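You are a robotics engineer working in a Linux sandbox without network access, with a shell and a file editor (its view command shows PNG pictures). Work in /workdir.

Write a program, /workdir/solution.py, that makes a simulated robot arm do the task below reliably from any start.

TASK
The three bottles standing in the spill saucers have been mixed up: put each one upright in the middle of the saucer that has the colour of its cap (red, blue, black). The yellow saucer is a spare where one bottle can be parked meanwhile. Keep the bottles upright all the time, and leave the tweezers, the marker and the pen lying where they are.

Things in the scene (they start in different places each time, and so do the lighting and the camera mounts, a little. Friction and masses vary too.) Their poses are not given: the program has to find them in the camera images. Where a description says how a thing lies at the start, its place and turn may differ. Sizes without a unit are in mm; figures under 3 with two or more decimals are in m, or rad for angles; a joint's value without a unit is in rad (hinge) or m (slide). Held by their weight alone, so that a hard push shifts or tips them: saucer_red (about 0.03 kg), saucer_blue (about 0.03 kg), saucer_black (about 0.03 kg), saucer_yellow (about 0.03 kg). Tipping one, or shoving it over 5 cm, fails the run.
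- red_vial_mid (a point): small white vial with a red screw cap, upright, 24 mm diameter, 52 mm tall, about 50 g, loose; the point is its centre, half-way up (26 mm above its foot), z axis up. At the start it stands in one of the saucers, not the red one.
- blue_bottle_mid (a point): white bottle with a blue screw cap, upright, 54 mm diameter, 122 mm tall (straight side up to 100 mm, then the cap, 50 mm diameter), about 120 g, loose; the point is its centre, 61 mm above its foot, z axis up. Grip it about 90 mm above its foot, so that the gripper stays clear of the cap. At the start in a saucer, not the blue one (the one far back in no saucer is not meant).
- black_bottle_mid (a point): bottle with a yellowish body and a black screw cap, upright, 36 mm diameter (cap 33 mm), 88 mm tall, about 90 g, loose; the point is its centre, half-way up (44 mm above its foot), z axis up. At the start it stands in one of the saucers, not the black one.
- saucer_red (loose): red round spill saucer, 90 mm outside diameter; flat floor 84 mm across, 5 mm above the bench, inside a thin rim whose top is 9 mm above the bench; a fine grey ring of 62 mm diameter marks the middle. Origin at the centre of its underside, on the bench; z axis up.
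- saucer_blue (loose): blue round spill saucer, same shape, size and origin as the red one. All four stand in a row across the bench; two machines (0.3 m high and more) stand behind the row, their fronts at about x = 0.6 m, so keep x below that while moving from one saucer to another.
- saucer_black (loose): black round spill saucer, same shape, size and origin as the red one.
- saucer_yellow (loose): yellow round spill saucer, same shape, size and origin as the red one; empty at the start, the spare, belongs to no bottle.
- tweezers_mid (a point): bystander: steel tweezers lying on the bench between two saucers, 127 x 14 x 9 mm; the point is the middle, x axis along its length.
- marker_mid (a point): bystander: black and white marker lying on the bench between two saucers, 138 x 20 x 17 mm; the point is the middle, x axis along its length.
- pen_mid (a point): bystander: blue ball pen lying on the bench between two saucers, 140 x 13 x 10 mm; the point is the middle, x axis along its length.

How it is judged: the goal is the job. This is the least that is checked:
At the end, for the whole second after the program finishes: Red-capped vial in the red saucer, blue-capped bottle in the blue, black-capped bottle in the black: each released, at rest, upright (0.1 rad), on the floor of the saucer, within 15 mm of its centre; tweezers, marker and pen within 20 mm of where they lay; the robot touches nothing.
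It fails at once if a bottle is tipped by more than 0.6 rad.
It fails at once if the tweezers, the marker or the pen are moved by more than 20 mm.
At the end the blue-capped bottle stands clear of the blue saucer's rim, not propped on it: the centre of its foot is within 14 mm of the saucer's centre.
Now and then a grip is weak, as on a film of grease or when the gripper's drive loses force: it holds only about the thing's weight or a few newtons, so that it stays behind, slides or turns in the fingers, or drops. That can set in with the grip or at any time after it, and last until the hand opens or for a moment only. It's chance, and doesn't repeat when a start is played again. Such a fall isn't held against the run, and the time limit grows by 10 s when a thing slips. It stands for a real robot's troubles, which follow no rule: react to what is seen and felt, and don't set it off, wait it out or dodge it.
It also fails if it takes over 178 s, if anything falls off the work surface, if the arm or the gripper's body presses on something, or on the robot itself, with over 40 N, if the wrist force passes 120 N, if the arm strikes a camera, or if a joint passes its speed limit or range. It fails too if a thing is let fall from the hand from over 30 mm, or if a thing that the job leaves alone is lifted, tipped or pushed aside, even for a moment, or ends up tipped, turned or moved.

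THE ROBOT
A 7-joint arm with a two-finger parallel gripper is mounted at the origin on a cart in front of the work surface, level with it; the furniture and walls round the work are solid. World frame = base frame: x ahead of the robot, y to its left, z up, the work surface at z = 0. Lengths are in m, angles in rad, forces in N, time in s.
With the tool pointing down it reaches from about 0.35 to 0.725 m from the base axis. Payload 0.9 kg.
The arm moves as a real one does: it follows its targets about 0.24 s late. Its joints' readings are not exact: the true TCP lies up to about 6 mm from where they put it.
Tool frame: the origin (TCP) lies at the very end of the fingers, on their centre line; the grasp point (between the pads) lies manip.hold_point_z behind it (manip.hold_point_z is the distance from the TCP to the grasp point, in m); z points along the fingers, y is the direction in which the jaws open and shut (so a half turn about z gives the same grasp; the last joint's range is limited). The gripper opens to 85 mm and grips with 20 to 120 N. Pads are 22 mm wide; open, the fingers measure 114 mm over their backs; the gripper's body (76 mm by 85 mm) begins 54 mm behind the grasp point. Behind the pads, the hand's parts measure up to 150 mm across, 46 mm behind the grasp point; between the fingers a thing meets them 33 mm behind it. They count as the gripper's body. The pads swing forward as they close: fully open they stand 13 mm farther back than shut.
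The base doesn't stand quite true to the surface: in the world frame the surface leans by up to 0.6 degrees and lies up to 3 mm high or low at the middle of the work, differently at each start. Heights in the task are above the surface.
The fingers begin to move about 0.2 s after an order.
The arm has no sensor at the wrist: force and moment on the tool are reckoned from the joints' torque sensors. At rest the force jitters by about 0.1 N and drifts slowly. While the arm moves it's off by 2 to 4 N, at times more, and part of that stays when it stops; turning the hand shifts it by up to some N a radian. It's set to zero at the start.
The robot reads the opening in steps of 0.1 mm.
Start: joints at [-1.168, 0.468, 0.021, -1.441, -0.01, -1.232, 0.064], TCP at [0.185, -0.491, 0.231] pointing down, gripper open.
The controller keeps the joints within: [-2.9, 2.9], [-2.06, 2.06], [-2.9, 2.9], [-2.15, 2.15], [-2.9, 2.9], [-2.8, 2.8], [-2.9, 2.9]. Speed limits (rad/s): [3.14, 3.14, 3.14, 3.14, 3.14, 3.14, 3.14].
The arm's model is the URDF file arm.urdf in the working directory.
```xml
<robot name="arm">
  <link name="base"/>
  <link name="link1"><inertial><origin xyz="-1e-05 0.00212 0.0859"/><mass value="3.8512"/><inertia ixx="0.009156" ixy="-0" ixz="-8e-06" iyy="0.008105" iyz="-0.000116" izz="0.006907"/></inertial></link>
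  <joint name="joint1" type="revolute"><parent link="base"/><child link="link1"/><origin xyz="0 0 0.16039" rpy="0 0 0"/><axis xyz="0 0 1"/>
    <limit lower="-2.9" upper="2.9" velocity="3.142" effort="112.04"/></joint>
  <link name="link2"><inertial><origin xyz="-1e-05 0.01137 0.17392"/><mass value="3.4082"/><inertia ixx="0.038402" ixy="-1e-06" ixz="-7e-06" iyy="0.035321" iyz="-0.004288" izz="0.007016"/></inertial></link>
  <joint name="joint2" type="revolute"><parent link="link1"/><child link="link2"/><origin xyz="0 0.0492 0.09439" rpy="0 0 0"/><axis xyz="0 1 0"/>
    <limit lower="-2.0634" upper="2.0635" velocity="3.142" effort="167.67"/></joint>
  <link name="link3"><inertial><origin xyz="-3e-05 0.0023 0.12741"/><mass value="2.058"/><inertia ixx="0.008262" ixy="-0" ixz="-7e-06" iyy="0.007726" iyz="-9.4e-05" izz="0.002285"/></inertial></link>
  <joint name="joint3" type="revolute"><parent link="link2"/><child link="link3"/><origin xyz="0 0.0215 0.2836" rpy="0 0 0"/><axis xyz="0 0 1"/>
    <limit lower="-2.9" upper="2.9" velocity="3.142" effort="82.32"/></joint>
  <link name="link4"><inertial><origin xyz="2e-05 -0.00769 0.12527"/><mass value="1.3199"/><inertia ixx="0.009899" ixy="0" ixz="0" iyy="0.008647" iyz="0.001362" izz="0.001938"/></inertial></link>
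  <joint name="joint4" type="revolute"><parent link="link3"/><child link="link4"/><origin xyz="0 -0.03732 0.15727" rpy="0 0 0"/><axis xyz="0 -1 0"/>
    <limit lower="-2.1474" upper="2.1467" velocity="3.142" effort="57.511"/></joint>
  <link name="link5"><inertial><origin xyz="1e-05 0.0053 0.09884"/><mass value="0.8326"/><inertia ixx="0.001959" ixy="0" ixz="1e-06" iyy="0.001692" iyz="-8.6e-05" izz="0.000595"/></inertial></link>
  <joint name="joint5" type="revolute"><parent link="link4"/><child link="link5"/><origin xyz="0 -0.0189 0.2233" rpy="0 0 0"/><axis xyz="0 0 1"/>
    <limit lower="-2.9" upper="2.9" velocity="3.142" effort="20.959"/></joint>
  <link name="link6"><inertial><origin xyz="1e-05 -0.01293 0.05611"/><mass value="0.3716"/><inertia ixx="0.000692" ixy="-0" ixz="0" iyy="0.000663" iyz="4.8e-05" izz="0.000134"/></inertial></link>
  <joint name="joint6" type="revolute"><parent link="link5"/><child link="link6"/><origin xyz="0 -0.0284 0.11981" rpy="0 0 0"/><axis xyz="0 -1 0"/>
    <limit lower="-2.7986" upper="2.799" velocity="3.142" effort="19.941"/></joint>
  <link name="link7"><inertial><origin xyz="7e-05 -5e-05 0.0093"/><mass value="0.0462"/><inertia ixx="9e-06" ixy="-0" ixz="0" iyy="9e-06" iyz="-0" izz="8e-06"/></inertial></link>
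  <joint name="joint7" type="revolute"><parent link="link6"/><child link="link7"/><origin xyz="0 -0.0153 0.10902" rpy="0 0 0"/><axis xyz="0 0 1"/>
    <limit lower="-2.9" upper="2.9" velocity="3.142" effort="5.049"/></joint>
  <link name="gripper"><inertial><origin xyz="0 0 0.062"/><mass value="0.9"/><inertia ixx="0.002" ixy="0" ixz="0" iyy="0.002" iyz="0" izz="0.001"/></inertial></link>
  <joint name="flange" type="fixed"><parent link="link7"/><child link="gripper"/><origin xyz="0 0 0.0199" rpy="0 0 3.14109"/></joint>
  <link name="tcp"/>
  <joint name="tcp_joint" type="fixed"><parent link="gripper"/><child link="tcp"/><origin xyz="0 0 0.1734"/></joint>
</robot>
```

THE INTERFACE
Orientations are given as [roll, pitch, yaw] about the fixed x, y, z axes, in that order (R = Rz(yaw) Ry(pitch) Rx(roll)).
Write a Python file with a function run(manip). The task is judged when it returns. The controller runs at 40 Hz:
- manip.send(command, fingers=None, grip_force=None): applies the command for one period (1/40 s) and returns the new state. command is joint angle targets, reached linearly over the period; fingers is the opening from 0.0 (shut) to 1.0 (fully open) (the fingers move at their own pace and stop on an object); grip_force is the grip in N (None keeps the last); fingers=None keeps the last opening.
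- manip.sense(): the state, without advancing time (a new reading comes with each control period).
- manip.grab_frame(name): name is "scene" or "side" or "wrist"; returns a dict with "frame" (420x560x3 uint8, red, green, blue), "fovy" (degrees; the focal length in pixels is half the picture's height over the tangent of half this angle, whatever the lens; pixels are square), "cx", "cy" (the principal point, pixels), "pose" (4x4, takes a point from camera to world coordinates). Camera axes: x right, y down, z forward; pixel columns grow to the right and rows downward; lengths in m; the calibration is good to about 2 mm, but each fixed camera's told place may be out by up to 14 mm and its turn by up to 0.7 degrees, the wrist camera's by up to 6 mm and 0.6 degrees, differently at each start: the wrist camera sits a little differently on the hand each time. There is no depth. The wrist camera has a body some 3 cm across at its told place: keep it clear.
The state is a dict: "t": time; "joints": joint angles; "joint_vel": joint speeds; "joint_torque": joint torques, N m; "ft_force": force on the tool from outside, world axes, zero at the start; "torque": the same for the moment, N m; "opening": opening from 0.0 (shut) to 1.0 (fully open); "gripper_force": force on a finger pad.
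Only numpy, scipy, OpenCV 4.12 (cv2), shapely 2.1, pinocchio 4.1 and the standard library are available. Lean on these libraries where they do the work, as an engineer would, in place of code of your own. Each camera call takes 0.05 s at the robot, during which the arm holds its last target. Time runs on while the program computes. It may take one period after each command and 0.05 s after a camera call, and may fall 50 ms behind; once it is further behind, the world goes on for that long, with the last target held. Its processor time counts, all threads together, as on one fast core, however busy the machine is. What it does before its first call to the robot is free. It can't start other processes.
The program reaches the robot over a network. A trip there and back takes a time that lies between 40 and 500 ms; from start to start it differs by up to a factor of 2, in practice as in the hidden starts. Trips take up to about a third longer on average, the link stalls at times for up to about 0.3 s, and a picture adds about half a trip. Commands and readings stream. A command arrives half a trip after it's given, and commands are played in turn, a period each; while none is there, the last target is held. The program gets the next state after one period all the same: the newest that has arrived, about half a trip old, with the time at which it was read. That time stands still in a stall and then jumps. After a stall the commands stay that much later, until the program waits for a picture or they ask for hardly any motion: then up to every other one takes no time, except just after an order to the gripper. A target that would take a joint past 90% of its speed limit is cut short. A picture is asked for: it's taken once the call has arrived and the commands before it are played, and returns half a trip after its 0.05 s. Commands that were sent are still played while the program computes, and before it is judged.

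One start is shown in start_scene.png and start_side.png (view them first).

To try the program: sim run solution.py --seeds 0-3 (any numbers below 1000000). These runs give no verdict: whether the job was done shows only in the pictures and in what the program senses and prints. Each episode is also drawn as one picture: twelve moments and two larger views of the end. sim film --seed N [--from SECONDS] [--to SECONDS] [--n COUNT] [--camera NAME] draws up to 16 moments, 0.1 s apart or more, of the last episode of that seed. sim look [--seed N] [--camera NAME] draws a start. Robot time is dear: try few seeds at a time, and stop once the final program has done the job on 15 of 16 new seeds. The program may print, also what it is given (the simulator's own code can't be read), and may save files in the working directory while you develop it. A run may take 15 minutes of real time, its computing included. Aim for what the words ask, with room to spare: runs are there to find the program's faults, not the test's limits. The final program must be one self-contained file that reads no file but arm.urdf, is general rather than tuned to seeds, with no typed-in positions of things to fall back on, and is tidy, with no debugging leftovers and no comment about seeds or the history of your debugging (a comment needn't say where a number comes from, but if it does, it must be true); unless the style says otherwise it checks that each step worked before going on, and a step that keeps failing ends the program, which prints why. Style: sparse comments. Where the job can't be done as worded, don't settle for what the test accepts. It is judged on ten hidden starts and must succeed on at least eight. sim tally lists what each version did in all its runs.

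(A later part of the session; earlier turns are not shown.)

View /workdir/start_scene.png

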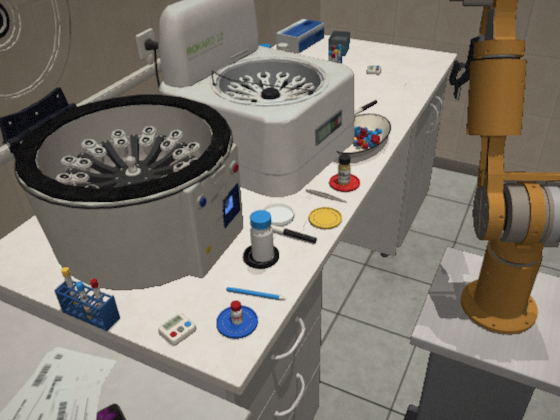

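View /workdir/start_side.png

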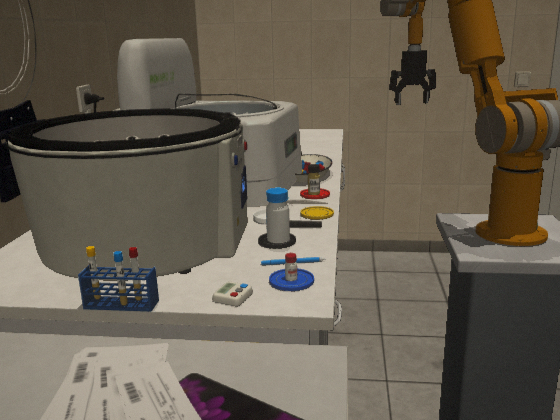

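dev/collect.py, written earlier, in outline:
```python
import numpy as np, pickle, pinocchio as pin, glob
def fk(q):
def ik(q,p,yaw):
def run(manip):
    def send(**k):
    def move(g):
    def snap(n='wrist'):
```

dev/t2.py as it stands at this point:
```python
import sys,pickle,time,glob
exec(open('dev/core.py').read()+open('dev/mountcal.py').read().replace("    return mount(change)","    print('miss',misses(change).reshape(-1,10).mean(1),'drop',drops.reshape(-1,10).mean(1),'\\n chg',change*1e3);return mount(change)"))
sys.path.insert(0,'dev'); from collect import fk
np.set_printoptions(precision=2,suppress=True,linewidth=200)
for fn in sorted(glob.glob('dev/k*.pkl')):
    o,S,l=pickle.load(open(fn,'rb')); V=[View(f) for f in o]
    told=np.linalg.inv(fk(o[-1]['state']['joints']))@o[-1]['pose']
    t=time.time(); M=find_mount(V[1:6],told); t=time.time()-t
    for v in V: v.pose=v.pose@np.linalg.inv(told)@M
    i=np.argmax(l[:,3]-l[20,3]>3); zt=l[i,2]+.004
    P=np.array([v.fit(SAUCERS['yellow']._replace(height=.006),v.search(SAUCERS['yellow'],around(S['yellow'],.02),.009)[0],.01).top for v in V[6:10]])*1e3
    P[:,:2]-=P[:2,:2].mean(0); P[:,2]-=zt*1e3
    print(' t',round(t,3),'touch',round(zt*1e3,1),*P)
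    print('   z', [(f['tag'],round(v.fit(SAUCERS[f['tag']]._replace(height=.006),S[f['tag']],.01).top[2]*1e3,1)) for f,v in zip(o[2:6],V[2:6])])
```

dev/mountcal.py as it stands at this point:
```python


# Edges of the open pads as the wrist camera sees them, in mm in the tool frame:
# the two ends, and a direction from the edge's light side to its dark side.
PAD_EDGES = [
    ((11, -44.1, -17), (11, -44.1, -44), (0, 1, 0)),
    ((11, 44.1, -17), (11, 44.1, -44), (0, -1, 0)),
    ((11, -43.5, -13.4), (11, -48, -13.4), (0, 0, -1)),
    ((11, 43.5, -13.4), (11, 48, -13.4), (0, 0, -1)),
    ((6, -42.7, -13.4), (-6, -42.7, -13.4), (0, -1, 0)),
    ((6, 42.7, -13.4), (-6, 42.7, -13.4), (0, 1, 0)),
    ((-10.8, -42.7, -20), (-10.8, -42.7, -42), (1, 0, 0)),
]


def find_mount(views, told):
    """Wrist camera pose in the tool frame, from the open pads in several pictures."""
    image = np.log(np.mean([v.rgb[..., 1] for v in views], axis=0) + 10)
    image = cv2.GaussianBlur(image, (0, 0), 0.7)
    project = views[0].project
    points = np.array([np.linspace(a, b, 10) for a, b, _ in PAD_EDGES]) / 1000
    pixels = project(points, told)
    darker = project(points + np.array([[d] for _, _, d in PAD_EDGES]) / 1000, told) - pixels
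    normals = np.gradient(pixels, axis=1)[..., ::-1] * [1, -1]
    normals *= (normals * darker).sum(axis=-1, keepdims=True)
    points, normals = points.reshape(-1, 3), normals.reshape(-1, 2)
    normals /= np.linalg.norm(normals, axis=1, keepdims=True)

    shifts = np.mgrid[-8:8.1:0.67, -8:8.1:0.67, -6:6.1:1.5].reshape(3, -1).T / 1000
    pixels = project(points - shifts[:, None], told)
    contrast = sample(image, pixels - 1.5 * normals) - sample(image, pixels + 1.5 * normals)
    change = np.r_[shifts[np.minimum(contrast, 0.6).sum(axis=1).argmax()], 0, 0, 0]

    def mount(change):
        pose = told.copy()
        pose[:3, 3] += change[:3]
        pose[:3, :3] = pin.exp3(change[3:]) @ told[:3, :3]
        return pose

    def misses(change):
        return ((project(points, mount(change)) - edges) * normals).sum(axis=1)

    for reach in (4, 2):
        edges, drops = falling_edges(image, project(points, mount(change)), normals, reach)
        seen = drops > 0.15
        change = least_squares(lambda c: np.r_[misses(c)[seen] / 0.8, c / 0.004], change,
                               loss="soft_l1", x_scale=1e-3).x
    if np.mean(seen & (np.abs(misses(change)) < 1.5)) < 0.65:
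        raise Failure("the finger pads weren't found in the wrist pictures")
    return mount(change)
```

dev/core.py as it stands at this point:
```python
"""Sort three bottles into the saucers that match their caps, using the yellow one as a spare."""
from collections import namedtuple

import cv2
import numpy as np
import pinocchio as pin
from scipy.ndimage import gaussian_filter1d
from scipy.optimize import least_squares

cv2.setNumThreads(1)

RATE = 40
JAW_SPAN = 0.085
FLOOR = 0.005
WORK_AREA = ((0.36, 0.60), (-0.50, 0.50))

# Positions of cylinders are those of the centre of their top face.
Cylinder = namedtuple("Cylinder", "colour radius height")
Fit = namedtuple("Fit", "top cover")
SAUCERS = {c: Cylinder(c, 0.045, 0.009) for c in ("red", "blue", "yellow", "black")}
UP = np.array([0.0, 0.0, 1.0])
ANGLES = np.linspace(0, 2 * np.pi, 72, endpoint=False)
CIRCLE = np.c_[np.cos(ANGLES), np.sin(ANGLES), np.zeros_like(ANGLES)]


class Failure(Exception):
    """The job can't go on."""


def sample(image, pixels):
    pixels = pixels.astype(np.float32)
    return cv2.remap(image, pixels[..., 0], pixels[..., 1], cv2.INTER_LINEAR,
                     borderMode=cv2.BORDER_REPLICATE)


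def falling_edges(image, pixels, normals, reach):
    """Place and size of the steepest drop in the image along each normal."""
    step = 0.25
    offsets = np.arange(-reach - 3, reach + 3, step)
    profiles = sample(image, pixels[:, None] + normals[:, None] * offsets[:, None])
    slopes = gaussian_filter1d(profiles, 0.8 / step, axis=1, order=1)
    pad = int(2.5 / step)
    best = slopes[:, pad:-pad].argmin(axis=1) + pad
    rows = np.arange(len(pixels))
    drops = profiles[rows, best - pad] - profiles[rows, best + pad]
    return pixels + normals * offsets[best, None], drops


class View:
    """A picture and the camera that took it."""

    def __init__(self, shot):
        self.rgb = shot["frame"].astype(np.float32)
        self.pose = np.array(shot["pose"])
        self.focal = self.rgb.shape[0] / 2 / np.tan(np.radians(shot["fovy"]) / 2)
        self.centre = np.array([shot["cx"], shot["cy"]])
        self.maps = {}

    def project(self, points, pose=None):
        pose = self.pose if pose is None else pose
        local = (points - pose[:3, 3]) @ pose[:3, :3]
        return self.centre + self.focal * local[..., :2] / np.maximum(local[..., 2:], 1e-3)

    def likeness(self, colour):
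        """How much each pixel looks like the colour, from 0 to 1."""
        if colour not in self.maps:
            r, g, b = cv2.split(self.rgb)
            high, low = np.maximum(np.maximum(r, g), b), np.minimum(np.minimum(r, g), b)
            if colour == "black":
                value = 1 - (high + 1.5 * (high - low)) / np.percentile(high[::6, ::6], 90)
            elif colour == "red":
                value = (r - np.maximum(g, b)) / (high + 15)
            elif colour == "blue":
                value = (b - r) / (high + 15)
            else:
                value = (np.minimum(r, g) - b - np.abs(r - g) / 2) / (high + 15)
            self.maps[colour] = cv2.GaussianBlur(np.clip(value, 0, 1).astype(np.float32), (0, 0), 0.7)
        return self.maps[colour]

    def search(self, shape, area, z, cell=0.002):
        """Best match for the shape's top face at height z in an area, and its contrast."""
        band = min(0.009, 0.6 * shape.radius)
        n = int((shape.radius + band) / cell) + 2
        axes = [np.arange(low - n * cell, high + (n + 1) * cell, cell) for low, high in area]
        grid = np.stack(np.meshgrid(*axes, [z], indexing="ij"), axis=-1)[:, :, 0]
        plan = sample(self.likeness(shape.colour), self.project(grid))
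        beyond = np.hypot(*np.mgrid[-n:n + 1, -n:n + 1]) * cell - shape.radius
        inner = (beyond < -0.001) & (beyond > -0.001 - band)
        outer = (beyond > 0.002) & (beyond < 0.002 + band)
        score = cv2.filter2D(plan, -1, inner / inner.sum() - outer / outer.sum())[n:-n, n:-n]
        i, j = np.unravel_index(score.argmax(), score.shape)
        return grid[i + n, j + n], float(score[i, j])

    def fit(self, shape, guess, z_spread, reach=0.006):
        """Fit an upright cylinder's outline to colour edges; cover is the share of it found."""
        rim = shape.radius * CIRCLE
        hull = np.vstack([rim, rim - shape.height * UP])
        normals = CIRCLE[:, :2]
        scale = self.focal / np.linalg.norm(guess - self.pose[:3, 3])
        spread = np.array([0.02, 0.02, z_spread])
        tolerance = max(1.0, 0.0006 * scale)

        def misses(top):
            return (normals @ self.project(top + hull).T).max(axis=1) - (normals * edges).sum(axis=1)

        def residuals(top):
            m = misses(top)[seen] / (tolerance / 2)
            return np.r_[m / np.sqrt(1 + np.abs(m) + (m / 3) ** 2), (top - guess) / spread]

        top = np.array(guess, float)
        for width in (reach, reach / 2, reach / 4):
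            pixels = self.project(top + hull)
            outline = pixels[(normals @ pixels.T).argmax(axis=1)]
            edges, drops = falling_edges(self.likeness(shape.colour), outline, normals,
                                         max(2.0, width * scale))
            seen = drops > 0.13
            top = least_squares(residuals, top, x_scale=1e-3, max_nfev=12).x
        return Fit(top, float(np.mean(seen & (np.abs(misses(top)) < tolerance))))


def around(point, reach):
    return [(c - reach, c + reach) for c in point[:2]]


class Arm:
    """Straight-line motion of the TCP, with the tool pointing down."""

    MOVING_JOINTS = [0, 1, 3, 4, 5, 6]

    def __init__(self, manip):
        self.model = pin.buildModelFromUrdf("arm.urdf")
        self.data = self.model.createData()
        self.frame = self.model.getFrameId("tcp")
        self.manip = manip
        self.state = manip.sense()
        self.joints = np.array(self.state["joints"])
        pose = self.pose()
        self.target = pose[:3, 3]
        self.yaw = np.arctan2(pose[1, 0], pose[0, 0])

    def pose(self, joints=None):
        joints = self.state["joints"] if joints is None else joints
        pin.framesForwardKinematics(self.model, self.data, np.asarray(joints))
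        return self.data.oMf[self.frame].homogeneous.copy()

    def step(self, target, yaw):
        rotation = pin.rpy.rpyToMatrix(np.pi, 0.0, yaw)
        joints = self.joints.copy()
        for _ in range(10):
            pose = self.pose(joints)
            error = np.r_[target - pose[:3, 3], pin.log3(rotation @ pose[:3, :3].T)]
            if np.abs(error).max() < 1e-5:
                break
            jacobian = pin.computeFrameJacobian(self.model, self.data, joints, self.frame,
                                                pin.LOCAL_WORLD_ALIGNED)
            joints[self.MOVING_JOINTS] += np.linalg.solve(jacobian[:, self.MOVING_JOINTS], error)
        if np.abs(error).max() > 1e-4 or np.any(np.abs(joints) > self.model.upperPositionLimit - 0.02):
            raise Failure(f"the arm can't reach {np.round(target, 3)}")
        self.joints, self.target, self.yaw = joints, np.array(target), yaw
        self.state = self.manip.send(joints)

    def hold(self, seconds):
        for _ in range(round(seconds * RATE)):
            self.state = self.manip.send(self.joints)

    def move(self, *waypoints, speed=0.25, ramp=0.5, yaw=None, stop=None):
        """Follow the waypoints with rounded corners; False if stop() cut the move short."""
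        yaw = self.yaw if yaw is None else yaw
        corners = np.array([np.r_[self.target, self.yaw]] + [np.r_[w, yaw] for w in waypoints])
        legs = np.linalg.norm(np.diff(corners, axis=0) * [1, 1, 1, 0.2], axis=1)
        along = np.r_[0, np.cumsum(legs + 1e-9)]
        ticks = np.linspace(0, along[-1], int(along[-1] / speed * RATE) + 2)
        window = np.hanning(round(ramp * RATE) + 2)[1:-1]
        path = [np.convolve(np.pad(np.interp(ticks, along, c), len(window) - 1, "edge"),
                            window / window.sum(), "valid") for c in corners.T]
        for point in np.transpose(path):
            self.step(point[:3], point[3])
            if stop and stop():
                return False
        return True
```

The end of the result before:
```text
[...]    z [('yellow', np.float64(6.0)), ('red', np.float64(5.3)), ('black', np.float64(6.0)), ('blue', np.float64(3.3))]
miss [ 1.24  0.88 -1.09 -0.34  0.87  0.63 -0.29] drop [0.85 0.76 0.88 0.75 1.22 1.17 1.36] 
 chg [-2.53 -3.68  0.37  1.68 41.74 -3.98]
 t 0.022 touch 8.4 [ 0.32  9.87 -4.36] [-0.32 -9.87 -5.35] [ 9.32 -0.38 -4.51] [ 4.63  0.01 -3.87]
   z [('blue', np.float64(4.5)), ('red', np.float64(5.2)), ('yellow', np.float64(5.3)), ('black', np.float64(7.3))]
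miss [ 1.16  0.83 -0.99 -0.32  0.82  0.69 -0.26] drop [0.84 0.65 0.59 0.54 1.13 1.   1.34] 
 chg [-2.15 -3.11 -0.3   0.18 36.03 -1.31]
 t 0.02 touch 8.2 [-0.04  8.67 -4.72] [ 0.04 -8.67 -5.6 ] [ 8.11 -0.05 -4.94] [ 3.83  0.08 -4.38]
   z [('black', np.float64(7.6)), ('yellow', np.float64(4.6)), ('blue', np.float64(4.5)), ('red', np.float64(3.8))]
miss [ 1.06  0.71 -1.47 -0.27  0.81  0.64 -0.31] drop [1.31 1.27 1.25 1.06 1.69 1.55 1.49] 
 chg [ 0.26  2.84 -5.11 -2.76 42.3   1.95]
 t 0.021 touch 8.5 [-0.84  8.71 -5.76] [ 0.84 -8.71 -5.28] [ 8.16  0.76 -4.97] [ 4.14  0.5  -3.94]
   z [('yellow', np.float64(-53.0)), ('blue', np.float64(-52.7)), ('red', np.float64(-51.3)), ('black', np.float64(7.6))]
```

```bash
cd /workdir; cat > dev/t3.py <<'E'
import sys,pickle,time,glob
exec(open('dev/core.py').read()+open('dev/mountcal.py').read().replace("    return mount(change)","    return edges"))
sys.path.insert(0,'dev'); from collect import fk
np.set_printoptions(precision=2,suppress=True,linewidth=220)
g1=gaussian_filter1d; ALL=[]; TR={}
for fn in sorted(glob.glob('dev/k*.pkl')):
    o,S,l=pickle.load(open(fn,'rb')); V=[View(f) for f in o]
    told=np.linalg.inv(fk(o[-1]['state']['joints']))@o[-1]['pose']
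    zt=l[np.argmax(l[:,3]-l[20,3]>3),2]; obs=[]; cols=['yellow','red','blue']
    for j,c in enumerate(cols):
      for v in V[2:10]:
        g,sc=v.search(SAUCERS[c],around(S[c],.02),.009)
        if sc<.3: continue
        f=v.fit(SAUCERS[c],g,.01)
        if f.cover<.85: continue
        p=f.top-.002*UP; im=v.likeness(c)
        for s in (4,2,2):
            q=v.project(p+.031*CIRCLE); n=q-q.mean(0); n/=np.linalg.norm(n,axis=1)[:,None]; t=np.arange(-s-2,s+2,.1)
            w=sample(im,q[:,None]+n[:,None]*t[:,None]); w=(g1(w,7)-g1(w,20))[:,20:-20]; E=q+n*t[20+w.argmin(1)][:,None]
            R=least_squares(lambda p:((v.project(p+.031*CIRCLE)-E)*n).sum(1),p,loss='cauchy',f_scale=.4,x_scale=1e-3); p=R.x
        k=abs(R.fun)<.7; obs.append((j,v,E[k],n[k],k))
    def mount(x):
        X=told.copy(); X[:3,3]+=x[:3]/1e3; X[:3,:3]=pin.exp3(x[3:6]/1e3)@told[:3,:3]; return X
    def res(x):
        r=[x[:3]/4,x[3:6]/4,[(x[9]-zt*1e3)*10]]
        for j,v,E,n,k in obs:
            T=v.pose@np.linalg.inv(told)@mount(x); c=x[7+3*j:10+3*j]/1e3
            d=np.c_[(E-v.centre)/v.focal,np.ones(len(E))]@T[:3,:3].T; P=T[:3,3]+d*(c[2]-T[2,3])/d[:,2:]
            r.append((np.linalg.norm(P-c,axis=1)*1e3-x[6])*(1 if j==0 and v in V[6:] else .3))
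        return np.concatenate(r)
    R=least_squares(res,np.r_[np.zeros(6),31,np.concatenate([S[c] for c in cols])*1e3]); print(R.x[:7],R.x[9::3],R.fun.std())
    M=mount(R.x); TR[fn]=(M,R.x); E=find_mount(V[1:6],told).reshape(-1,10,2); v=V[1]; row=[]
    for e,(a,b,_),ax in zip(E,PAD_EDGES,[0,0,0,0,2,2,1]):
        d=np.c_[(e-v.centre)/v.focal,np.ones(10)]@M[:3,:3].T; P=1e3*(M[:3,3]+d*(a[ax]/1e3-M[ax,3])/d[:,ax:ax+1])
        k=np.polyfit(np.linspace(0,1,10),P,1); row.append(np.r_[k[1],k.sum(0)])
    ALL.append(row)
print(np.c_[np.mean(ALL,0),np.std(ALL,0)]); pickle.dump(TR,open('dev/truth.pk','wb'))
E
python3 dev/t3.py
```

```text
[ 4.69 -1.18 -1.24  7.12  3.56  5.17 30.7 ] [0.98 2.01 2.36] 0.12158373801541174
[-1.37 -0.43  3.78 -3.98  2.6   0.51 30.8 ] [6.4  6.59 3.5 ] 0.09166309412420419
[ 0.66 -2.94  4.16  4.14 -2.37  3.15 30.69] [4.41 3.96 3.61] 0.09840422862334836
[ 0.83 -3.    2.53  0.7  -3.18  0.51 30.75] [4.2  2.58 3.77] 0.0884514893304753
[ 3.65  2.8  -2.31 -4.93  2.27  3.39 30.76] [4.48 5.76 5.29] 0.11134582148409995
[[ 11.   -43.5  -18.48  11.   -43.45 -44.29   0.     0.17   0.39   0.     0.22   0.49]
 [ 11.    43.74 -20.11  11.    43.73 -44.91   0.     0.28   0.17   0.     0.3    0.23]
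 [ 11.   -41.13 -17.96  11.   -45.55 -17.74   0.     0.2    0.37   0.     0.28   0.44]
 [ 11.    42.38 -18.11  11.    46.78 -17.71   0.     0.3    0.21   0.     0.34   0.29]
 [  4.48 -42.18 -13.4   -7.71 -42.21 -13.4    0.16   0.12   0.     0.18   0.1    0.  ]
 [  4.11  42.43 -13.4   -8.11  42.39 -13.4    0.1    0.28   0.     0.12   0.26   0.  ]
 [-11.59 -42.7  -20.87 -11.62 -42.7  -42.07   0.27   0.     0.26   0.25   0.     0.14]]
```

```bash
cd /workdir; python3 - <<'E'
import re
s=open('dev/mountcal.py').read()
s=re.sub(r"PAD_EDGES = \[.*?\n\]",'''PAD_EDGES = [
    ((11, -43.6, -21), (11, -43.6, -44), (0, 1, 0)),
    ((11, 43.6, -21), (11, 43.6, -44), (0, -1, 0)),
    ((11, -43, -17.9), (11, -47, -17.9), (0, 0, -1)),
    ((11, 43, -17.9), (11, 47, -17.9), (0, 0, -1)),
    ((4, -42.3, -13.4), (-7, -42.3, -13.4), (0, -1, 0)),
    ((4, 42.3, -13.4), (-7, 42.3, -13.4), (0, 1, 0)),
    ((-11, -42.3, -21), (-11, -42.3, -42), (1, 0, 0)),
]''',s,flags=re.S); open('dev/mountcal.py','w').write(s)
s=open('dev/t2.py').read().replace("_replace(height=.006)","_replace(height=.005,radius=.0445)").replace("S[f['tag']],.01)","v.search(SAUCERS[f['tag']],around(S[f['tag']],.02),.009)[0],.01)")
s+='''
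    caps={'red':(Cylinder('red',.0115,.012),.052),'blue':(Cylinder('blue',.025,.016),.122),'black':(Cylinder('black',.0165,.016),.088)}
    for f,v in zip(o[2:6],V[2:6]):
        sc_=[]
        for c,(cy,h) in caps.items():
            g,sc=v.search(cy,around(S[f['tag']],.03),zt-.004+h); F=v.fit(cy,g,.02,.004)
            sc_.append(f"{c} {sc:.2f} {F.cover:.2f} r={1e3*cy.radius*(v.pose[2,3]-g[2])/(v.pose[2,3]-F.top[2]):.2f}")
        print('    ',f['tag'],sc_)
'''
open('dev/t2.py','w').write(s)
E
python3 dev/t2.py | sed 's/np.float64//g'
```

```text
miss [ 0.02  0.02 -0.54 -0.15  0.17 -0.01 -0.18] drop [1.41 1.33 0.84 0.79 1.89 1.44 1.69] 
 chg [ 4.98 -1.75 -1.35  4.67  1.62  0.23]
 t 0.028 touch 5.0 [ 0.54 -0.62 -1.2 ] [-0.54  0.62 -1.52] [-0.53 -0.51 -1.26] [-0.46 -0.23 -1.55]
   z [('blue', (4.9)), ('red', (4.6)), ('yellow', (4.0)), ('black', (3.7))]
     blue ['red 0.74 1.00 r=10.68', 'blue 0.62 1.00 r=28.00', 'black 0.09 0.19 r=14.89']
     red ['red 0.42 0.25 r=11.88', 'blue 0.01 0.00 r=25.00', 'black 0.65 0.94 r=16.09']
     yellow ['red 0.03 0.00 r=11.50', 'blue 0.01 0.00 r=25.00', 'black 0.05 0.28 r=28.19']
     black ['red 0.01 0.00 r=11.50', 'blue 0.79 0.93 r=24.10', 'black 0.28 0.38 r=27.94']
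miss [-0.07  0.12 -0.52 -0.01  0.07  0.11 -0.18] drop [1.3  1.25 0.99 0.94 1.85 1.97 1.62] 
 chg [-1.53 -0.63  4.76 -2.45  0.89  0.76]
 t 0.02 touch 10.4 [-0.68 -0.66 -0.88] [ 0.68  0.66 -1.49] [-0.69  0.57 -1.34] [-0.48  0.28 -1.61]
   z [('yellow', (9.4)), ('red', (8.6)), ('black', (8.3)), ('blue', (6.2))]
     yellow ['red 0.11 0.29 r=10.62', 'blue 0.01 0.00 r=25.00', 'black 0.12 0.12 r=16.06']
     red ['red 0.41 0.18 r=10.53', 'blue 0.02 0.00 r=25.00', 'black 0.73 0.89 r=16.14']
     black ['red 0.01 0.00 r=11.50', 'blue 0.81 0.94 r=23.97', 'black 0.25 0.46 r=30.26']
     blue ['red 0.72 1.00 r=10.57', 'blue 0.63 1.00 r=27.03', 'black 0.10 0.24 r=16.40']
miss [-0.06 -0.05 -0.16  0.02 -0.06 -0.08  0.  ] drop [0.85 0.75 0.7  0.65 1.22 1.16 1.35] 
 chg [ 0.87 -3.6   3.32  1.35 -1.08 -0.79]
 t 0.019 touch 8.4 [ 0.49  0.36 -0.58] [-0.49 -0.36 -1.13] [ 0.46 -0.53 -0.57] [ 0.07 -0.18 -0.81]
   z [('blue', (7.3)), ('red', (8.2)), ('yellow', (7.9)), ('black', (9.3))]
     blue ['red 0.45 1.00 r=10.75', 'blue 0.51 1.00 r=27.49', 'black 0.09 0.43 r=13.01']
     red ['red 0.32 0.28 r=11.59', 'blue 0.04 0.08 r=28.79', 'black 0.64 0.90 r=16.27']
     yellow ['red 0.08 0.21 r=14.07', 'blue 0.00 0.00 r=25.00', 'black 0.05 0.22 r=15.16']
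     black ['red 0.00 0.00 r=11.50', 'blue 0.66 0.94 r=24.30', 'black 0.31 0.28 r=13.83']
miss [-0.15 -0.07 -0.15  0.07 -0.15 -0.1   0.01] drop [0.84 0.65 0.45 0.47 1.12 1.   1.31] 
 chg [ 0.73 -3.08  2.2  -0.71 -1.64  1.86]
 t 0.02 touch 8.2 [ 0.27  0.21 -0.72] [-0.27 -0.21 -1.43] [ 0.25 -0.35 -0.95] [-0.23 -0.16 -1.17]
   z [('black', (9.9)), ('yellow', (7.7)), ('blue', (7.3)), ('red', (6.5))]
     black ['red 0.00 0.00 r=11.50', 'blue 0.67 0.97 r=24.33', 'black 0.33 0.28 r=15.88']
     yellow ['red 0.04 0.00 r=11.50', 'blue 0.08 0.08 r=30.47', 'black 0.01 0.00 r=16.50']
     blue ['red 0.51 0.94 r=10.26', 'blue 0.48 1.00 r=27.57', 'black 0.03 0.24 r=13.98']
     red ['red 0.31 0.25 r=11.72', 'blue 0.01 0.00 r=25.00', 'black 0.51 0.93 r=16.08']
miss [-0.13  0.02 -0.29  0.07 -0.08  0.02 -0.04] drop [1.28 1.27 0.87 0.93 1.71 1.55 1.48] 
 chg [ 3.83  2.57 -2.08 -5.47 -0.24  4.86]
 t 0.019 touch 8.5 [-0.18 -0.74 -1.26] [ 0.18  0.74 -1.51] [-0.65  0.12 -1.1 ] [-0.4   0.11 -1.13]
   z [('yellow', (7.3)), ('blue', (8.6)), ('red', (9.4)), ('black', (10.2))]
     yellow ['red 0.10 0.29 r=12.66', 'blue 0.00 0.00 r=25.00', 'black 0.06 0.15 r=15.48']
     blue ['red 0.70 1.00 r=10.69', 'blue 0.53 1.00 r=27.85', 'black 0.05 0.24 r=15.31']
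     red ['red 0.39 0.26 r=10.91', 'blue 0.01 0.00 r=25.00', 'black 0.76 0.90 r=16.18']
     black ['red 0.01 0.00 r=11.50', 'blue 0.77 0.96 r=24.46', 'black 0.26 0.42 r=30.98']
```

```bash
cd /workdir; python3 - <<'E'
s=open('dev/core.py').read()
a=s.index('RATE = 40'); b=s.index('UP = np.array')
s=s[:a]+'''RATE = 40
JAW_SPAN = 0.085
GRIP_FORCE = 40.0
HAND_YAW = -0.6  # neither the camera nor the knuckles then reach far towards the machines
TRAVEL_Z = 0.17
WORK_AREA = ((0.36, 0.60), (-0.50, 0.50))
FLOOR_HEIGHT = 0.005
RIM_HEIGHT = 0.009
CLUTTER_HEIGHT = 0.017
CLEARANCE = 0.03
CENTRED = 0.006
ATTEMPTS = 5

# A cylinder is placed by the centre of its top face; its size is that of its outline in pictures.
Cylinder = namedtuple("Cylinder", "colour radius height")
Bottle = namedtuple("Bottle", "cap diameter height grip_height")
Fit = namedtuple("Fit", "top cover")
SAUCERS = {c: Cylinder(c, 0.0443, 0.005) for c in ("red", "blue", "yellow", "black")}
BOTTLES = {
    "red": Bottle(Cylinder("red", 0.0106, 0.012), 0.024, 0.052, 0.029),
    "blue": Bottle(Cylinder("cyan", 0.0242, 0.016), 0.054, 0.122, 0.093),
    "black": Bottle(Cylinder("black", 0.0162, 0.016), 0.036, 0.088, 0.060),
}

'''+s[b:]
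s=s.replace('''            else:
                value = (np.minimum(r, g)''','''            elif colour == "cyan":
                value = 1.4 * (g - r - np.abs(b - g) / 2) / (high + 15)
            else:
                value = (np.minimum(r, g)''')
i=s.index('\n\nclass Arm')
s=s[:i]+open('dev/mountcal.py').read()+s[i:]
s+='''
    def wait(self, done, timeout=2.5):
        for _ in range(round(timeout * RATE)):
            if done():
                return True
            self.hold(1 / RATE)
        return False

    def settle(self):
        return self.wait(lambda: np.linalg.norm(self.pose()[:3, 3] - self.target) < 0.0005)

    def lower(self, goal, speed, ramp, limit):
        """Move to the goal, but stay where the hand meets a push from below; True if it did."""
        resting = self.state["ft_force"][2]

        def pushed():
            return self.state["ft_force"][2] - resting > limit

        if self.move(goal, speed=speed, ramp=ramp, stop=pushed):
            self.wait(lambda: pushed() or self.pose()[2, 3] < goal[2] + 0.0003)
        if not pushed():
            return False
        self.move(self.pose()[:3, 3], ramp=0.1)
        return True

    def gap(self):
        return self.state["opening"] * JAW_SPAN

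    def set_gap(self, gap):
        self.state = self.manip.send(self.joints, fingers=min(gap / JAW_SPAN, 1.0),
                                     grip_force=GRIP_FORCE)


class Sorter:
    def __init__(self, manip):
        self.manip = manip
        self.arm = Arm(manip)
        self.correction = np.eye(4)
        self.floors = {}  # middle of each saucer's floor
        self.feet = {}  # middle of each bottle's foot

    def look(self, pause=0.5):
        self.arm.hold(pause)
        view = View(self.manip.grab_frame("wrist"))
        view.pose = view.pose @ self.correction
        self.arm.state = self.manip.sense()
        return view

    def hover(self, point):
        arm = self.arm
        rise = np.r_[arm.target[:2], max(arm.target[2], TRAVEL_Z)]
        if arm.target[2] < TRAVEL_Z - 0.001:
            arm.move(rise)
        if np.linalg.norm(arm.target[:2] - point[:2]) > 0.003:
            arm.move(np.r_[point[:2], TRAVEL_Z], speed=0.3, yaw=HAND_YAW)

    def survey(self):
        scene = View(self.manip.grab_frame("scene"))
        for colour, saucer in SAUCERS.items():
            self.floors[colour], contrast = scene.search(saucer, WORK_AREA, FLOOR_HEIGHT, 0.003)
            if contrast < 0.1:
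                raise Failure(f"the scene camera shows no {colour} saucer")
        first = self.look(0)
        views = {}
        for colour in sorted(SAUCERS, key=lambda c: self.floors[c][1]):
            self.hover(self.floors[colour] + [-0.02, 0.02, 0])
            views[colour] = self.look()
        told = np.linalg.inv(self.arm.pose()) @ self.look(0.2).pose
        self.correction = np.linalg.inv(told) @ find_mount([first, *views.values()], told)
        for colour, view in views.items():
            view.pose = view.pose @ self.correction
            area = around(self.floors[colour], 0.045)
            fit = view.fit(SAUCERS[colour], view.search(SAUCERS[colour], area, RIM_HEIGHT)[0], 0.01)
            if fit.cover < 0.35:
                raise Failure(f"the wrist camera shows no {colour} saucer")
            self.floors[colour] = fit.top - (RIM_HEIGHT - FLOOR_HEIGHT) * UP
        for colour in BOTTLES:
            feet = [self.spot(view, colour, self.floors[saucer], 0.03)
                    for saucer, view in views.items() if saucer != colour]
            feet = [foot for foot in feet if foot is not None]
            if len(feet) != 1:
                raise Failure(f"{len(feet)} bottles with a {colour} cap stand in the saucers")
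            self.feet[colour] = feet[0]

    def nearest_saucer(self, point):
        distance, colour = min((np.linalg.norm((point - f)[:2]), c) for c, f in self.floors.items())
        return colour, distance

    def ground(self, point):
        """The point on the bench or on a saucer's floor below the given one."""
        saucer, distance = self.nearest_saucer(point)
        on_bench = distance > SAUCERS[saucer].radius
        return np.r_[point[:2], self.floors[saucer][2] - FLOOR_HEIGHT * on_bench]

    def spot(self, view, colour, near, reach):
        """Foot of the bottle if it is seen standing within reach of a point, else None."""
        bottle = BOTTLES[colour]
        expected = self.ground(near) + bottle.height * UP
        fit = view.fit(bottle.cap, view.search(bottle.cap, around(near, reach), expected[2])[0],
                       0.01, 0.004)
        height = fit.top[2] - self.ground(fit.top)[2]
        if fit.cover > 0.6 and abs(height - bottle.height) < 0.015:
            level = self.ground(fit.top) + bottle.height * UP
            return self.ground(view.fit(bottle.cap, level, 1e-5, 0.004).top)
        if self.nearest_saucer(near)[0] == colour:
            # Over its own saucer a cap may stand out only against the bottle's body.
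            fit = view.fit(bottle.cap, expected, 1e-5)
            if fit.cover > 0.3:
                return self.ground(fit.top)
        return None

    def locate(self, colour):
        near = self.feet[colour]
        for shift, reach in ((0, 0.02), (0.07, 0.07), (-0.12, 0.15)):
            self.hover(near + [0, shift, 0])
            view = self.look()
            foot = self.spot(view, colour, near, reach)
            if foot is not None:
                self.feet[colour] = foot
                self.track_saucer(view, self.nearest_saucer(foot)[0])
                return
        raise Failure(f"the {colour}-capped bottle isn't standing near {np.round(near[:2], 3)}")

    def track_saucer(self, view, colour):
        rim = self.floors[colour] + (RIM_HEIGHT - FLOOR_HEIGHT) * UP
        fit = view.fit(SAUCERS[colour], rim, 1e-5, 0.008)
        if fit.cover > 0.35:
            self.floors[colour][:2] = fit.top[:2]

    def held_cap(self, view, colour, last):
        """Offset from the TCP to the top of the held bottle's cap, or None if it is gone."""
        bottle = BOTTLES[colour]
        if not self.holding(colour):
            return None
        tcp = self.arm.target
        best = view.fit(bottle.cap, tcp + last, 0.01, 0.003)
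        if best.cover < 0.35 or np.linalg.norm(best.top - tcp - last) > 0.002:
            fits = [view.fit(bottle.cap, tcp + last - slide * UP, 0.01, 0.003)
                    for slide in np.arange(0.008, last[2], 0.008)]
            best = max([best, *fits], key=lambda fit: fit.cover)
        return best.top - tcp if best.cover > 0.25 else last

    def holding(self, colour):
        return self.arm.gap() > BOTTLES[colour].diameter / 2

    def release(self, colour):
        arm, diameter = self.arm, BOTTLES[colour].diameter
        for gap in np.linspace(diameter - 0.002, diameter + 0.006, 10):
            arm.set_gap(gap)
        arm.set_gap(diameter + CLEARANCE)
        if not arm.wait(lambda: arm.gap() > diameter + 0.008):
            raise Failure("the gripper doesn't open")
        self.hover(arm.target)

    def set_down(self, colour, cap, place):
        """Lower the held bottle until its foot is felt or seen to stand at the place."""
        arm, height = self.arm, BOTTLES[colour].height
        for _ in range(3):
            goal = place + height * UP - cap
            if arm.target[2] > goal[2] + 0.004 and arm.lower(goal + 0.003 * UP, 0.05, 0.4, 9):
                break
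            if arm.lower(goal - 0.003 * UP, 0.003, 0.1, 2.5):
                break
            cap = self.held_cap(self.look(0.1), colour, cap)
            if cap is None or arm.target[2] + cap[2] - height < place[2] + 0.003:
                break
        else:
            raise Failure(f"the {colour}-capped bottle doesn't touch down")
        self.feet[colour] = place.copy()

    def carry_height(self, colour, start, end, feet):
        """Height of the foot that clears everything along the way."""
        way = LineString([start[:2], end[:2]])
        tops = [foot[2] + BOTTLES[other].height for other, foot in feet.items()
                if other != colour and way.distance(Point(foot[:2])) < 0.11]
        return max([*tops, max(start[2], end[2]) - FLOOR_HEIGHT + CLUTTER_HEIGHT]) + CLEARANCE

    def attempt(self, colour, saucer):
        """Grip the bottle and take it to the saucer; returns what went wrong, if anything."""
        arm, bottle, foot = self.arm, BOTTLES[colour], self.feet[colour]
        grasp = foot + (bottle.grip_height - self.manip.hold_point_z) * UP
        arm.set_gap(bottle.diameter + CLEARANCE)
        self.hover(foot)
        if arm.lower(grasp, 0.1, 0.6, 10):
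            return "the hand met something on the way down"
        arm.set_gap(0)
        view = self.look(0.7)
        if not arm.wait(lambda: abs(arm.gap() - bottle.diameter) < 0.005, 1.0):
            return "the fingers didn't close on it"
        gripped = self.held_cap(view, colour, foot + bottle.height * UP - grasp)

        arm.move(grasp + 0.01 * UP, speed=0.05, ramp=0.3)
        cap = self.held_cap(self.look(0.4), colour, gripped)
        if cap is None:
            return "it stayed behind"
        if np.linalg.norm(cap - gripped) > 0.003:
            self.set_down(colour, cap, self.ground(grasp + cap))
            return "it slid in the fingers"

        place = self.floors[saucer]
        offset = bottle.height * UP - cap
        z = self.carry_height(colour, foot, place, self.feet) + offset[2]
        above = place + offset + (CLUTTER_HEIGHT - FLOOR_HEIGHT + CLEARANCE) * UP
        arrived = arm.move(np.r_[grasp[:2], z], np.r_[above[:2], z], above, speed=0.2, ramp=0.6,
                           stop=lambda: self.dropped(colour))
        if not arrived or arm.wait(lambda: self.dropped(colour), 0.5):
            return "it fell on the way"
        view = self.look(0)
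        cap = self.held_cap(view, colour, cap)
        if cap is None:
            self.feet[colour] = place.copy()
            return "it fell over the saucer"
        self.track_saucer(view, saucer)
        self.set_down(colour, cap, self.floors[saucer])
        return None

    def dropped(self, colour):
        """Whether the bottle has left the fingers; notes where it was last held."""
        if self.holding(colour):
            self.feet[colour] = self.ground(self.arm.pose()[:3, 3])
        return not self.holding(colour)

    def off_centre(self, colour, saucer):
        return np.linalg.norm((self.feet[colour] - self.floors[saucer])[:2])

    def transfer(self, colour, saucer):
        self.locate(colour)
        for _ in range(ATTEMPTS):
            trouble = self.attempt(colour, saucer)
            if trouble:
                print(f"{colour}-capped bottle: {trouble}")
            self.release(colour)
            self.locate(colour)
            miss = self.off_centre(colour, saucer)
            if miss < CENTRED:
                print(f"{colour}-capped bottle in the {saucer} saucer, {miss * 1000:.1f} mm off centre")
                return
        raise Failure(f"{ATTEMPTS} tries didn't get the {colour}-capped bottle into the {saucer} saucer")

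    def plan(self, places):
        """Moves that sort the bottles with the least carrying at height, and their cost."""
        misplaced = [c for c in BOTTLES if places[c] != c]
        if not misplaced:
            return 0.0, []
        moves = [(c, c) for c in misplaced if c not in places.values()]
        feet = {c: self.floors[s] for c, s in places.items()}
        options = []
        for colour, saucer in moves or [(c, "yellow") for c in misplaced]:
            start, end = feet[colour], self.floors[saucer]
            height = self.carry_height(colour, start, end, feet)
            cost, rest = self.plan({**places, colour: saucer})
            cost += height * (height + np.linalg.norm(end - start))
            options.append((cost, [(colour, saucer), *rest]))
        return min(options)

    def sort(self):
        self.survey()
        places = {c: self.nearest_saucer(foot)[0] for c, foot in self.feet.items()}
        for colour, saucer in self.plan(places)[1]:
            self.transfer(colour, saucer)


def run(manip):
    try:
        Sorter(manip).sort()
        print("Done: each bottle stands in its own saucer.")
    except Failure as failure:
        print(f"Stopped: {failure}.")
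'''
s=s.replace("import least_squares\n","import least_squares\nfrom shapely import LineString, Point\n")
open('solution.py','w').write(s)
E
cat > dev/rec_tail.py <<'E'


import pickle
_run=run; FITS=[]; SHOTS=[]
class _Rec:
    def __init__(s,m): s.m=m; s.hold_point_z=m.hold_point_z; s.log=[]
    def sense(s): return s.m.sense()
    def send(s,q,**k):
        r=s.m.send(q,**k); s.log.append((q,k,r)); return r
    def grab_frame(s,n):
        f=s.m.grab_frame(n); f['t']=s.m.sense()['t']; f['i']=len(SHOTS); SHOTS.append(f); return f
_vi=View.__init__; _fit=View.fit; _hc=Sorter.held_cap; _lo=Arm.lower
def vi(s,shot): _vi(s,shot); s.i=shot['i']
def fit(s,shape,*a,**k):
    r=_fit(s,shape,*a,**k); FITS.append((s.i,s.pose,tuple(shape),r.top.copy(),r.cover)); return r
def hc(s,v,c,last):
    r=_hc(s,v,c,last); print(f"   t={s.arm.state['t']:.1f} #{v.i} held {c}",None if r is None else (r*1e3).round(1),f"cover {FITS[-1][-1]:.2f} gap {s.arm.gap()*1e3:.1f} F {s.arm.state['gripper_force']:.0f}"); return r
def lo(s,goal,speed,*a):
    r=_lo(s,goal,speed,*a)
    if r or speed<.01: print('   lower',speed,r,round((s.target[2]-goal[2])*1e3,1))
    return r
View.__init__=vi; View.fit=fit; Sorter.held_cap=hc; Arm.lower=lo
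def run(manip):
    r=_Rec(manip)
    try: _run(r)
    finally:
        r.grab_frame('scene'); n=int(SHOTS[0]['frame'].sum()%100000); print('rec',n); pickle.dump((SHOTS,FITS,r.log),open(f'dev/rec{n}.pkl','wb'))
E
cat > dev/go.sh <<'E'
cd /workdir; cat solution.py dev/rec_tail.py > dev/try.py; sim run dev/try.py --seeds $1
E
cat > dev/show.py <<'E'
import sys,pickle; sys.path.insert(0,'.'); from solution import *
S,F,L=pickle.load(open(f'dev/rec{sys.argv[1]}.pkl','rb')); idx=eval(sys.argv[2]); I=[]
for i in idx:
    v=View(S[i]); im=(255*(S[i]['frame'][...,::-1]/255)**.7).astype('u1').copy()
    for j,pose,sh,top,cov in F:
        if j==S[i]['i'] and cov>.25:
            h=np.vstack([sh[1]*CIRCLE,sh[1]*CIRCLE-sh[2]*UP]); p=cv2.convexHull(v.project(top+h,pose).astype('f'))[::2,0]
            for q in p: cv2.circle(im,tuple(np.round(q).astype(int).clip(-9999,9999)),1,(0,255,0),-1)
    cv2.putText(im,f"{i} t={S[i]['t']:.1f}",(5,20),0,.7,(0,0,255),2); I.append(im)
while len(I)%3: I.append(I[0]*0)
cv2.imwrite('dev/r.png',np.vstack([np.hstack(I[i:i+3]) for i in range(0,len(I),3)]))
E
bash dev/go.sh 0-1
```

```text
seed 0: ran (105.68 s, 0.58 s of it while the program computed)
  peaks (forces smoothed over 0.04 s; joint_speed as a share of its limit): {'wrist_N': 23.46, 'joint_speed': 0.2}
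  printed:
       t=17.9 #8 held blue [-2.2  2.  30. ] cover 0.39 gap 50.0 F 37
       t=19.5 #9 held blue [-1.4  1.8 32.3] cover 0.44 gap 49.6 F 42
       t=23.9 #10 held blue [-1.6  2.  32. ] cover 0.47 gap 49.6 F 42
       lower 0.003 False 0.0
       t=29.2 #11 held blue [-1.2  1.7 33.2] cover 0.36 gap 49.6 F 42
    blue-capped bottle in the yellow saucer, 4.3 mm off centre
       t=39.7 #14 held black [ 0.7 -0.5 44.9] cover 0.51 gap 33.6 F 41
       t=41.1 #15 held black [ 0.1 -0.1 43.8] cover 0.53 gap 33.6 F 40
       t=44.2 #16 held black [ 0.4 -0.6 44.6] cover 0.56 gap 33.6 F 40
       lower 0.003 True 1.2
    black-capped bottle in the black saucer, 0.2 mm off centre
       t=57.7 #19 held red [ 0.1  0.3 39.4] cover 0.17 gap 22.0 F 41
       t=59.2 #20 held red [-0.5 -0.  38.6] cover 0.99 gap 22.0 F 40
       t=63.9 #21 held red [ 0.1  0.2 39.8] cover 0.97 gap 22.0 F 40
       lower 0.003 True 1.1
    red-capped bottle in the red saucer, 0.7 mm off centre
       t=78.6 #24 held blue [-0.2  2.1 35.2] cover 0.35 gap 49.8 F 38
       t=80.1 #25 held blue [-3.   1.4 27.5] cover 0.46 gap 49.5 F 42
       lower 0.003 False 0.0
       t=83.3 #26 held blue [-2.8  2.5 29.1] cover 0.46 gap 49.5 F 42
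    blue-capped bottle: it slid in the fingers
       t=90.4 #28 held blue [-2.2  2.8 30.1] cover 0.33 gap 49.8 F 38
       t=91.9 #29 held blue [-2.1  1.8 30.8] cover 0.51 gap 49.5 F 42
       t=95.3 #30 held blue [-2.2  3.3 30.9] cover 0.44 gap 49.5 F 42
       lower 0.003 False 0.0
       t=100.4 #31 held blue [-1.7  2.4 31.7] cover 0.47 gap 49.5 F 42
    blue-capped bottle in the blue saucer, 4.3 mm off centre
    Done: each bottle stands in its own saucer.
    rec 10901
seed 1: ran (89.75 s, 0.43 s of it while the program computed)
  peaks (forces smoothed over 0.04 s; joint_speed as a share of its limit): {'wrist_N': 23.87, 'joint_speed': 0.2}
  printed:
       t=16.9 #8 held blue [ 2.2 -2.7 48.1] cover 0.17 gap 50.1 F 37
       t=18.4 #9 held blue [ 1.6 -3.  46.8] cover 0.56 gap 49.7 F 42
       t=22.6 #10 held blue [ 2.  -2.6 47.8] cover 0.60 gap 49.7 F 42
       lower 0.003 True 4.3
    blue-capped bottle in the yellow saucer, 3.6 mm off centre
       t=38.2 #14 held black [ 0.2 -0.5 44.9] cover 0.47 gap 33.6 F 39
       t=39.6 #15 held black [-0.3 -0.9 43.8] cover 0.46 gap 33.5 F 40
       t=42.2 #16 held black [-0.2  0.2 44.4] cover 0.49 gap 33.5 F 40
       lower 0.003 True 1.0
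    black-capped bottle in the black saucer, 0.8 mm off centre
       t=55.8 #19 held red [-0.2  0.4 38.9] cover 0.00 gap 22.0 F 40
       t=57.4 #20 held red [-0.7  0.3 38.3] cover 0.82 gap 22.0 F 40
       t=61.7 #21 held red [-0.2  0.6 39.4] cover 0.82 gap 22.0 F 40
       lower 0.003 True 0.4
    red-capped bottle in the red saucer, 1.1 mm off centre
       t=76.4 #24 held blue [ 2.3 -2.9 48.2] cover 0.35 gap 50.1 F 38
       t=77.9 #25 held blue [ 1.7 -2.8 47.1] cover 0.58 gap 49.8 F 42
       t=80.8 #26 held blue [ 2.  -3.2 48. ] cover 0.56 gap 49.8 F 42
       lower 0.003 True 3.9
    blue-capped bottle in the blue saucer, 3.5 mm off centre
    Done: each bottle stands in its own saucer.
    rec 39674
seed 0 drawn, picture: /workdir/pics/film_12_0.png
seed 1 drawn, picture: /workdir/pics/film_12_1.png
2 run
```

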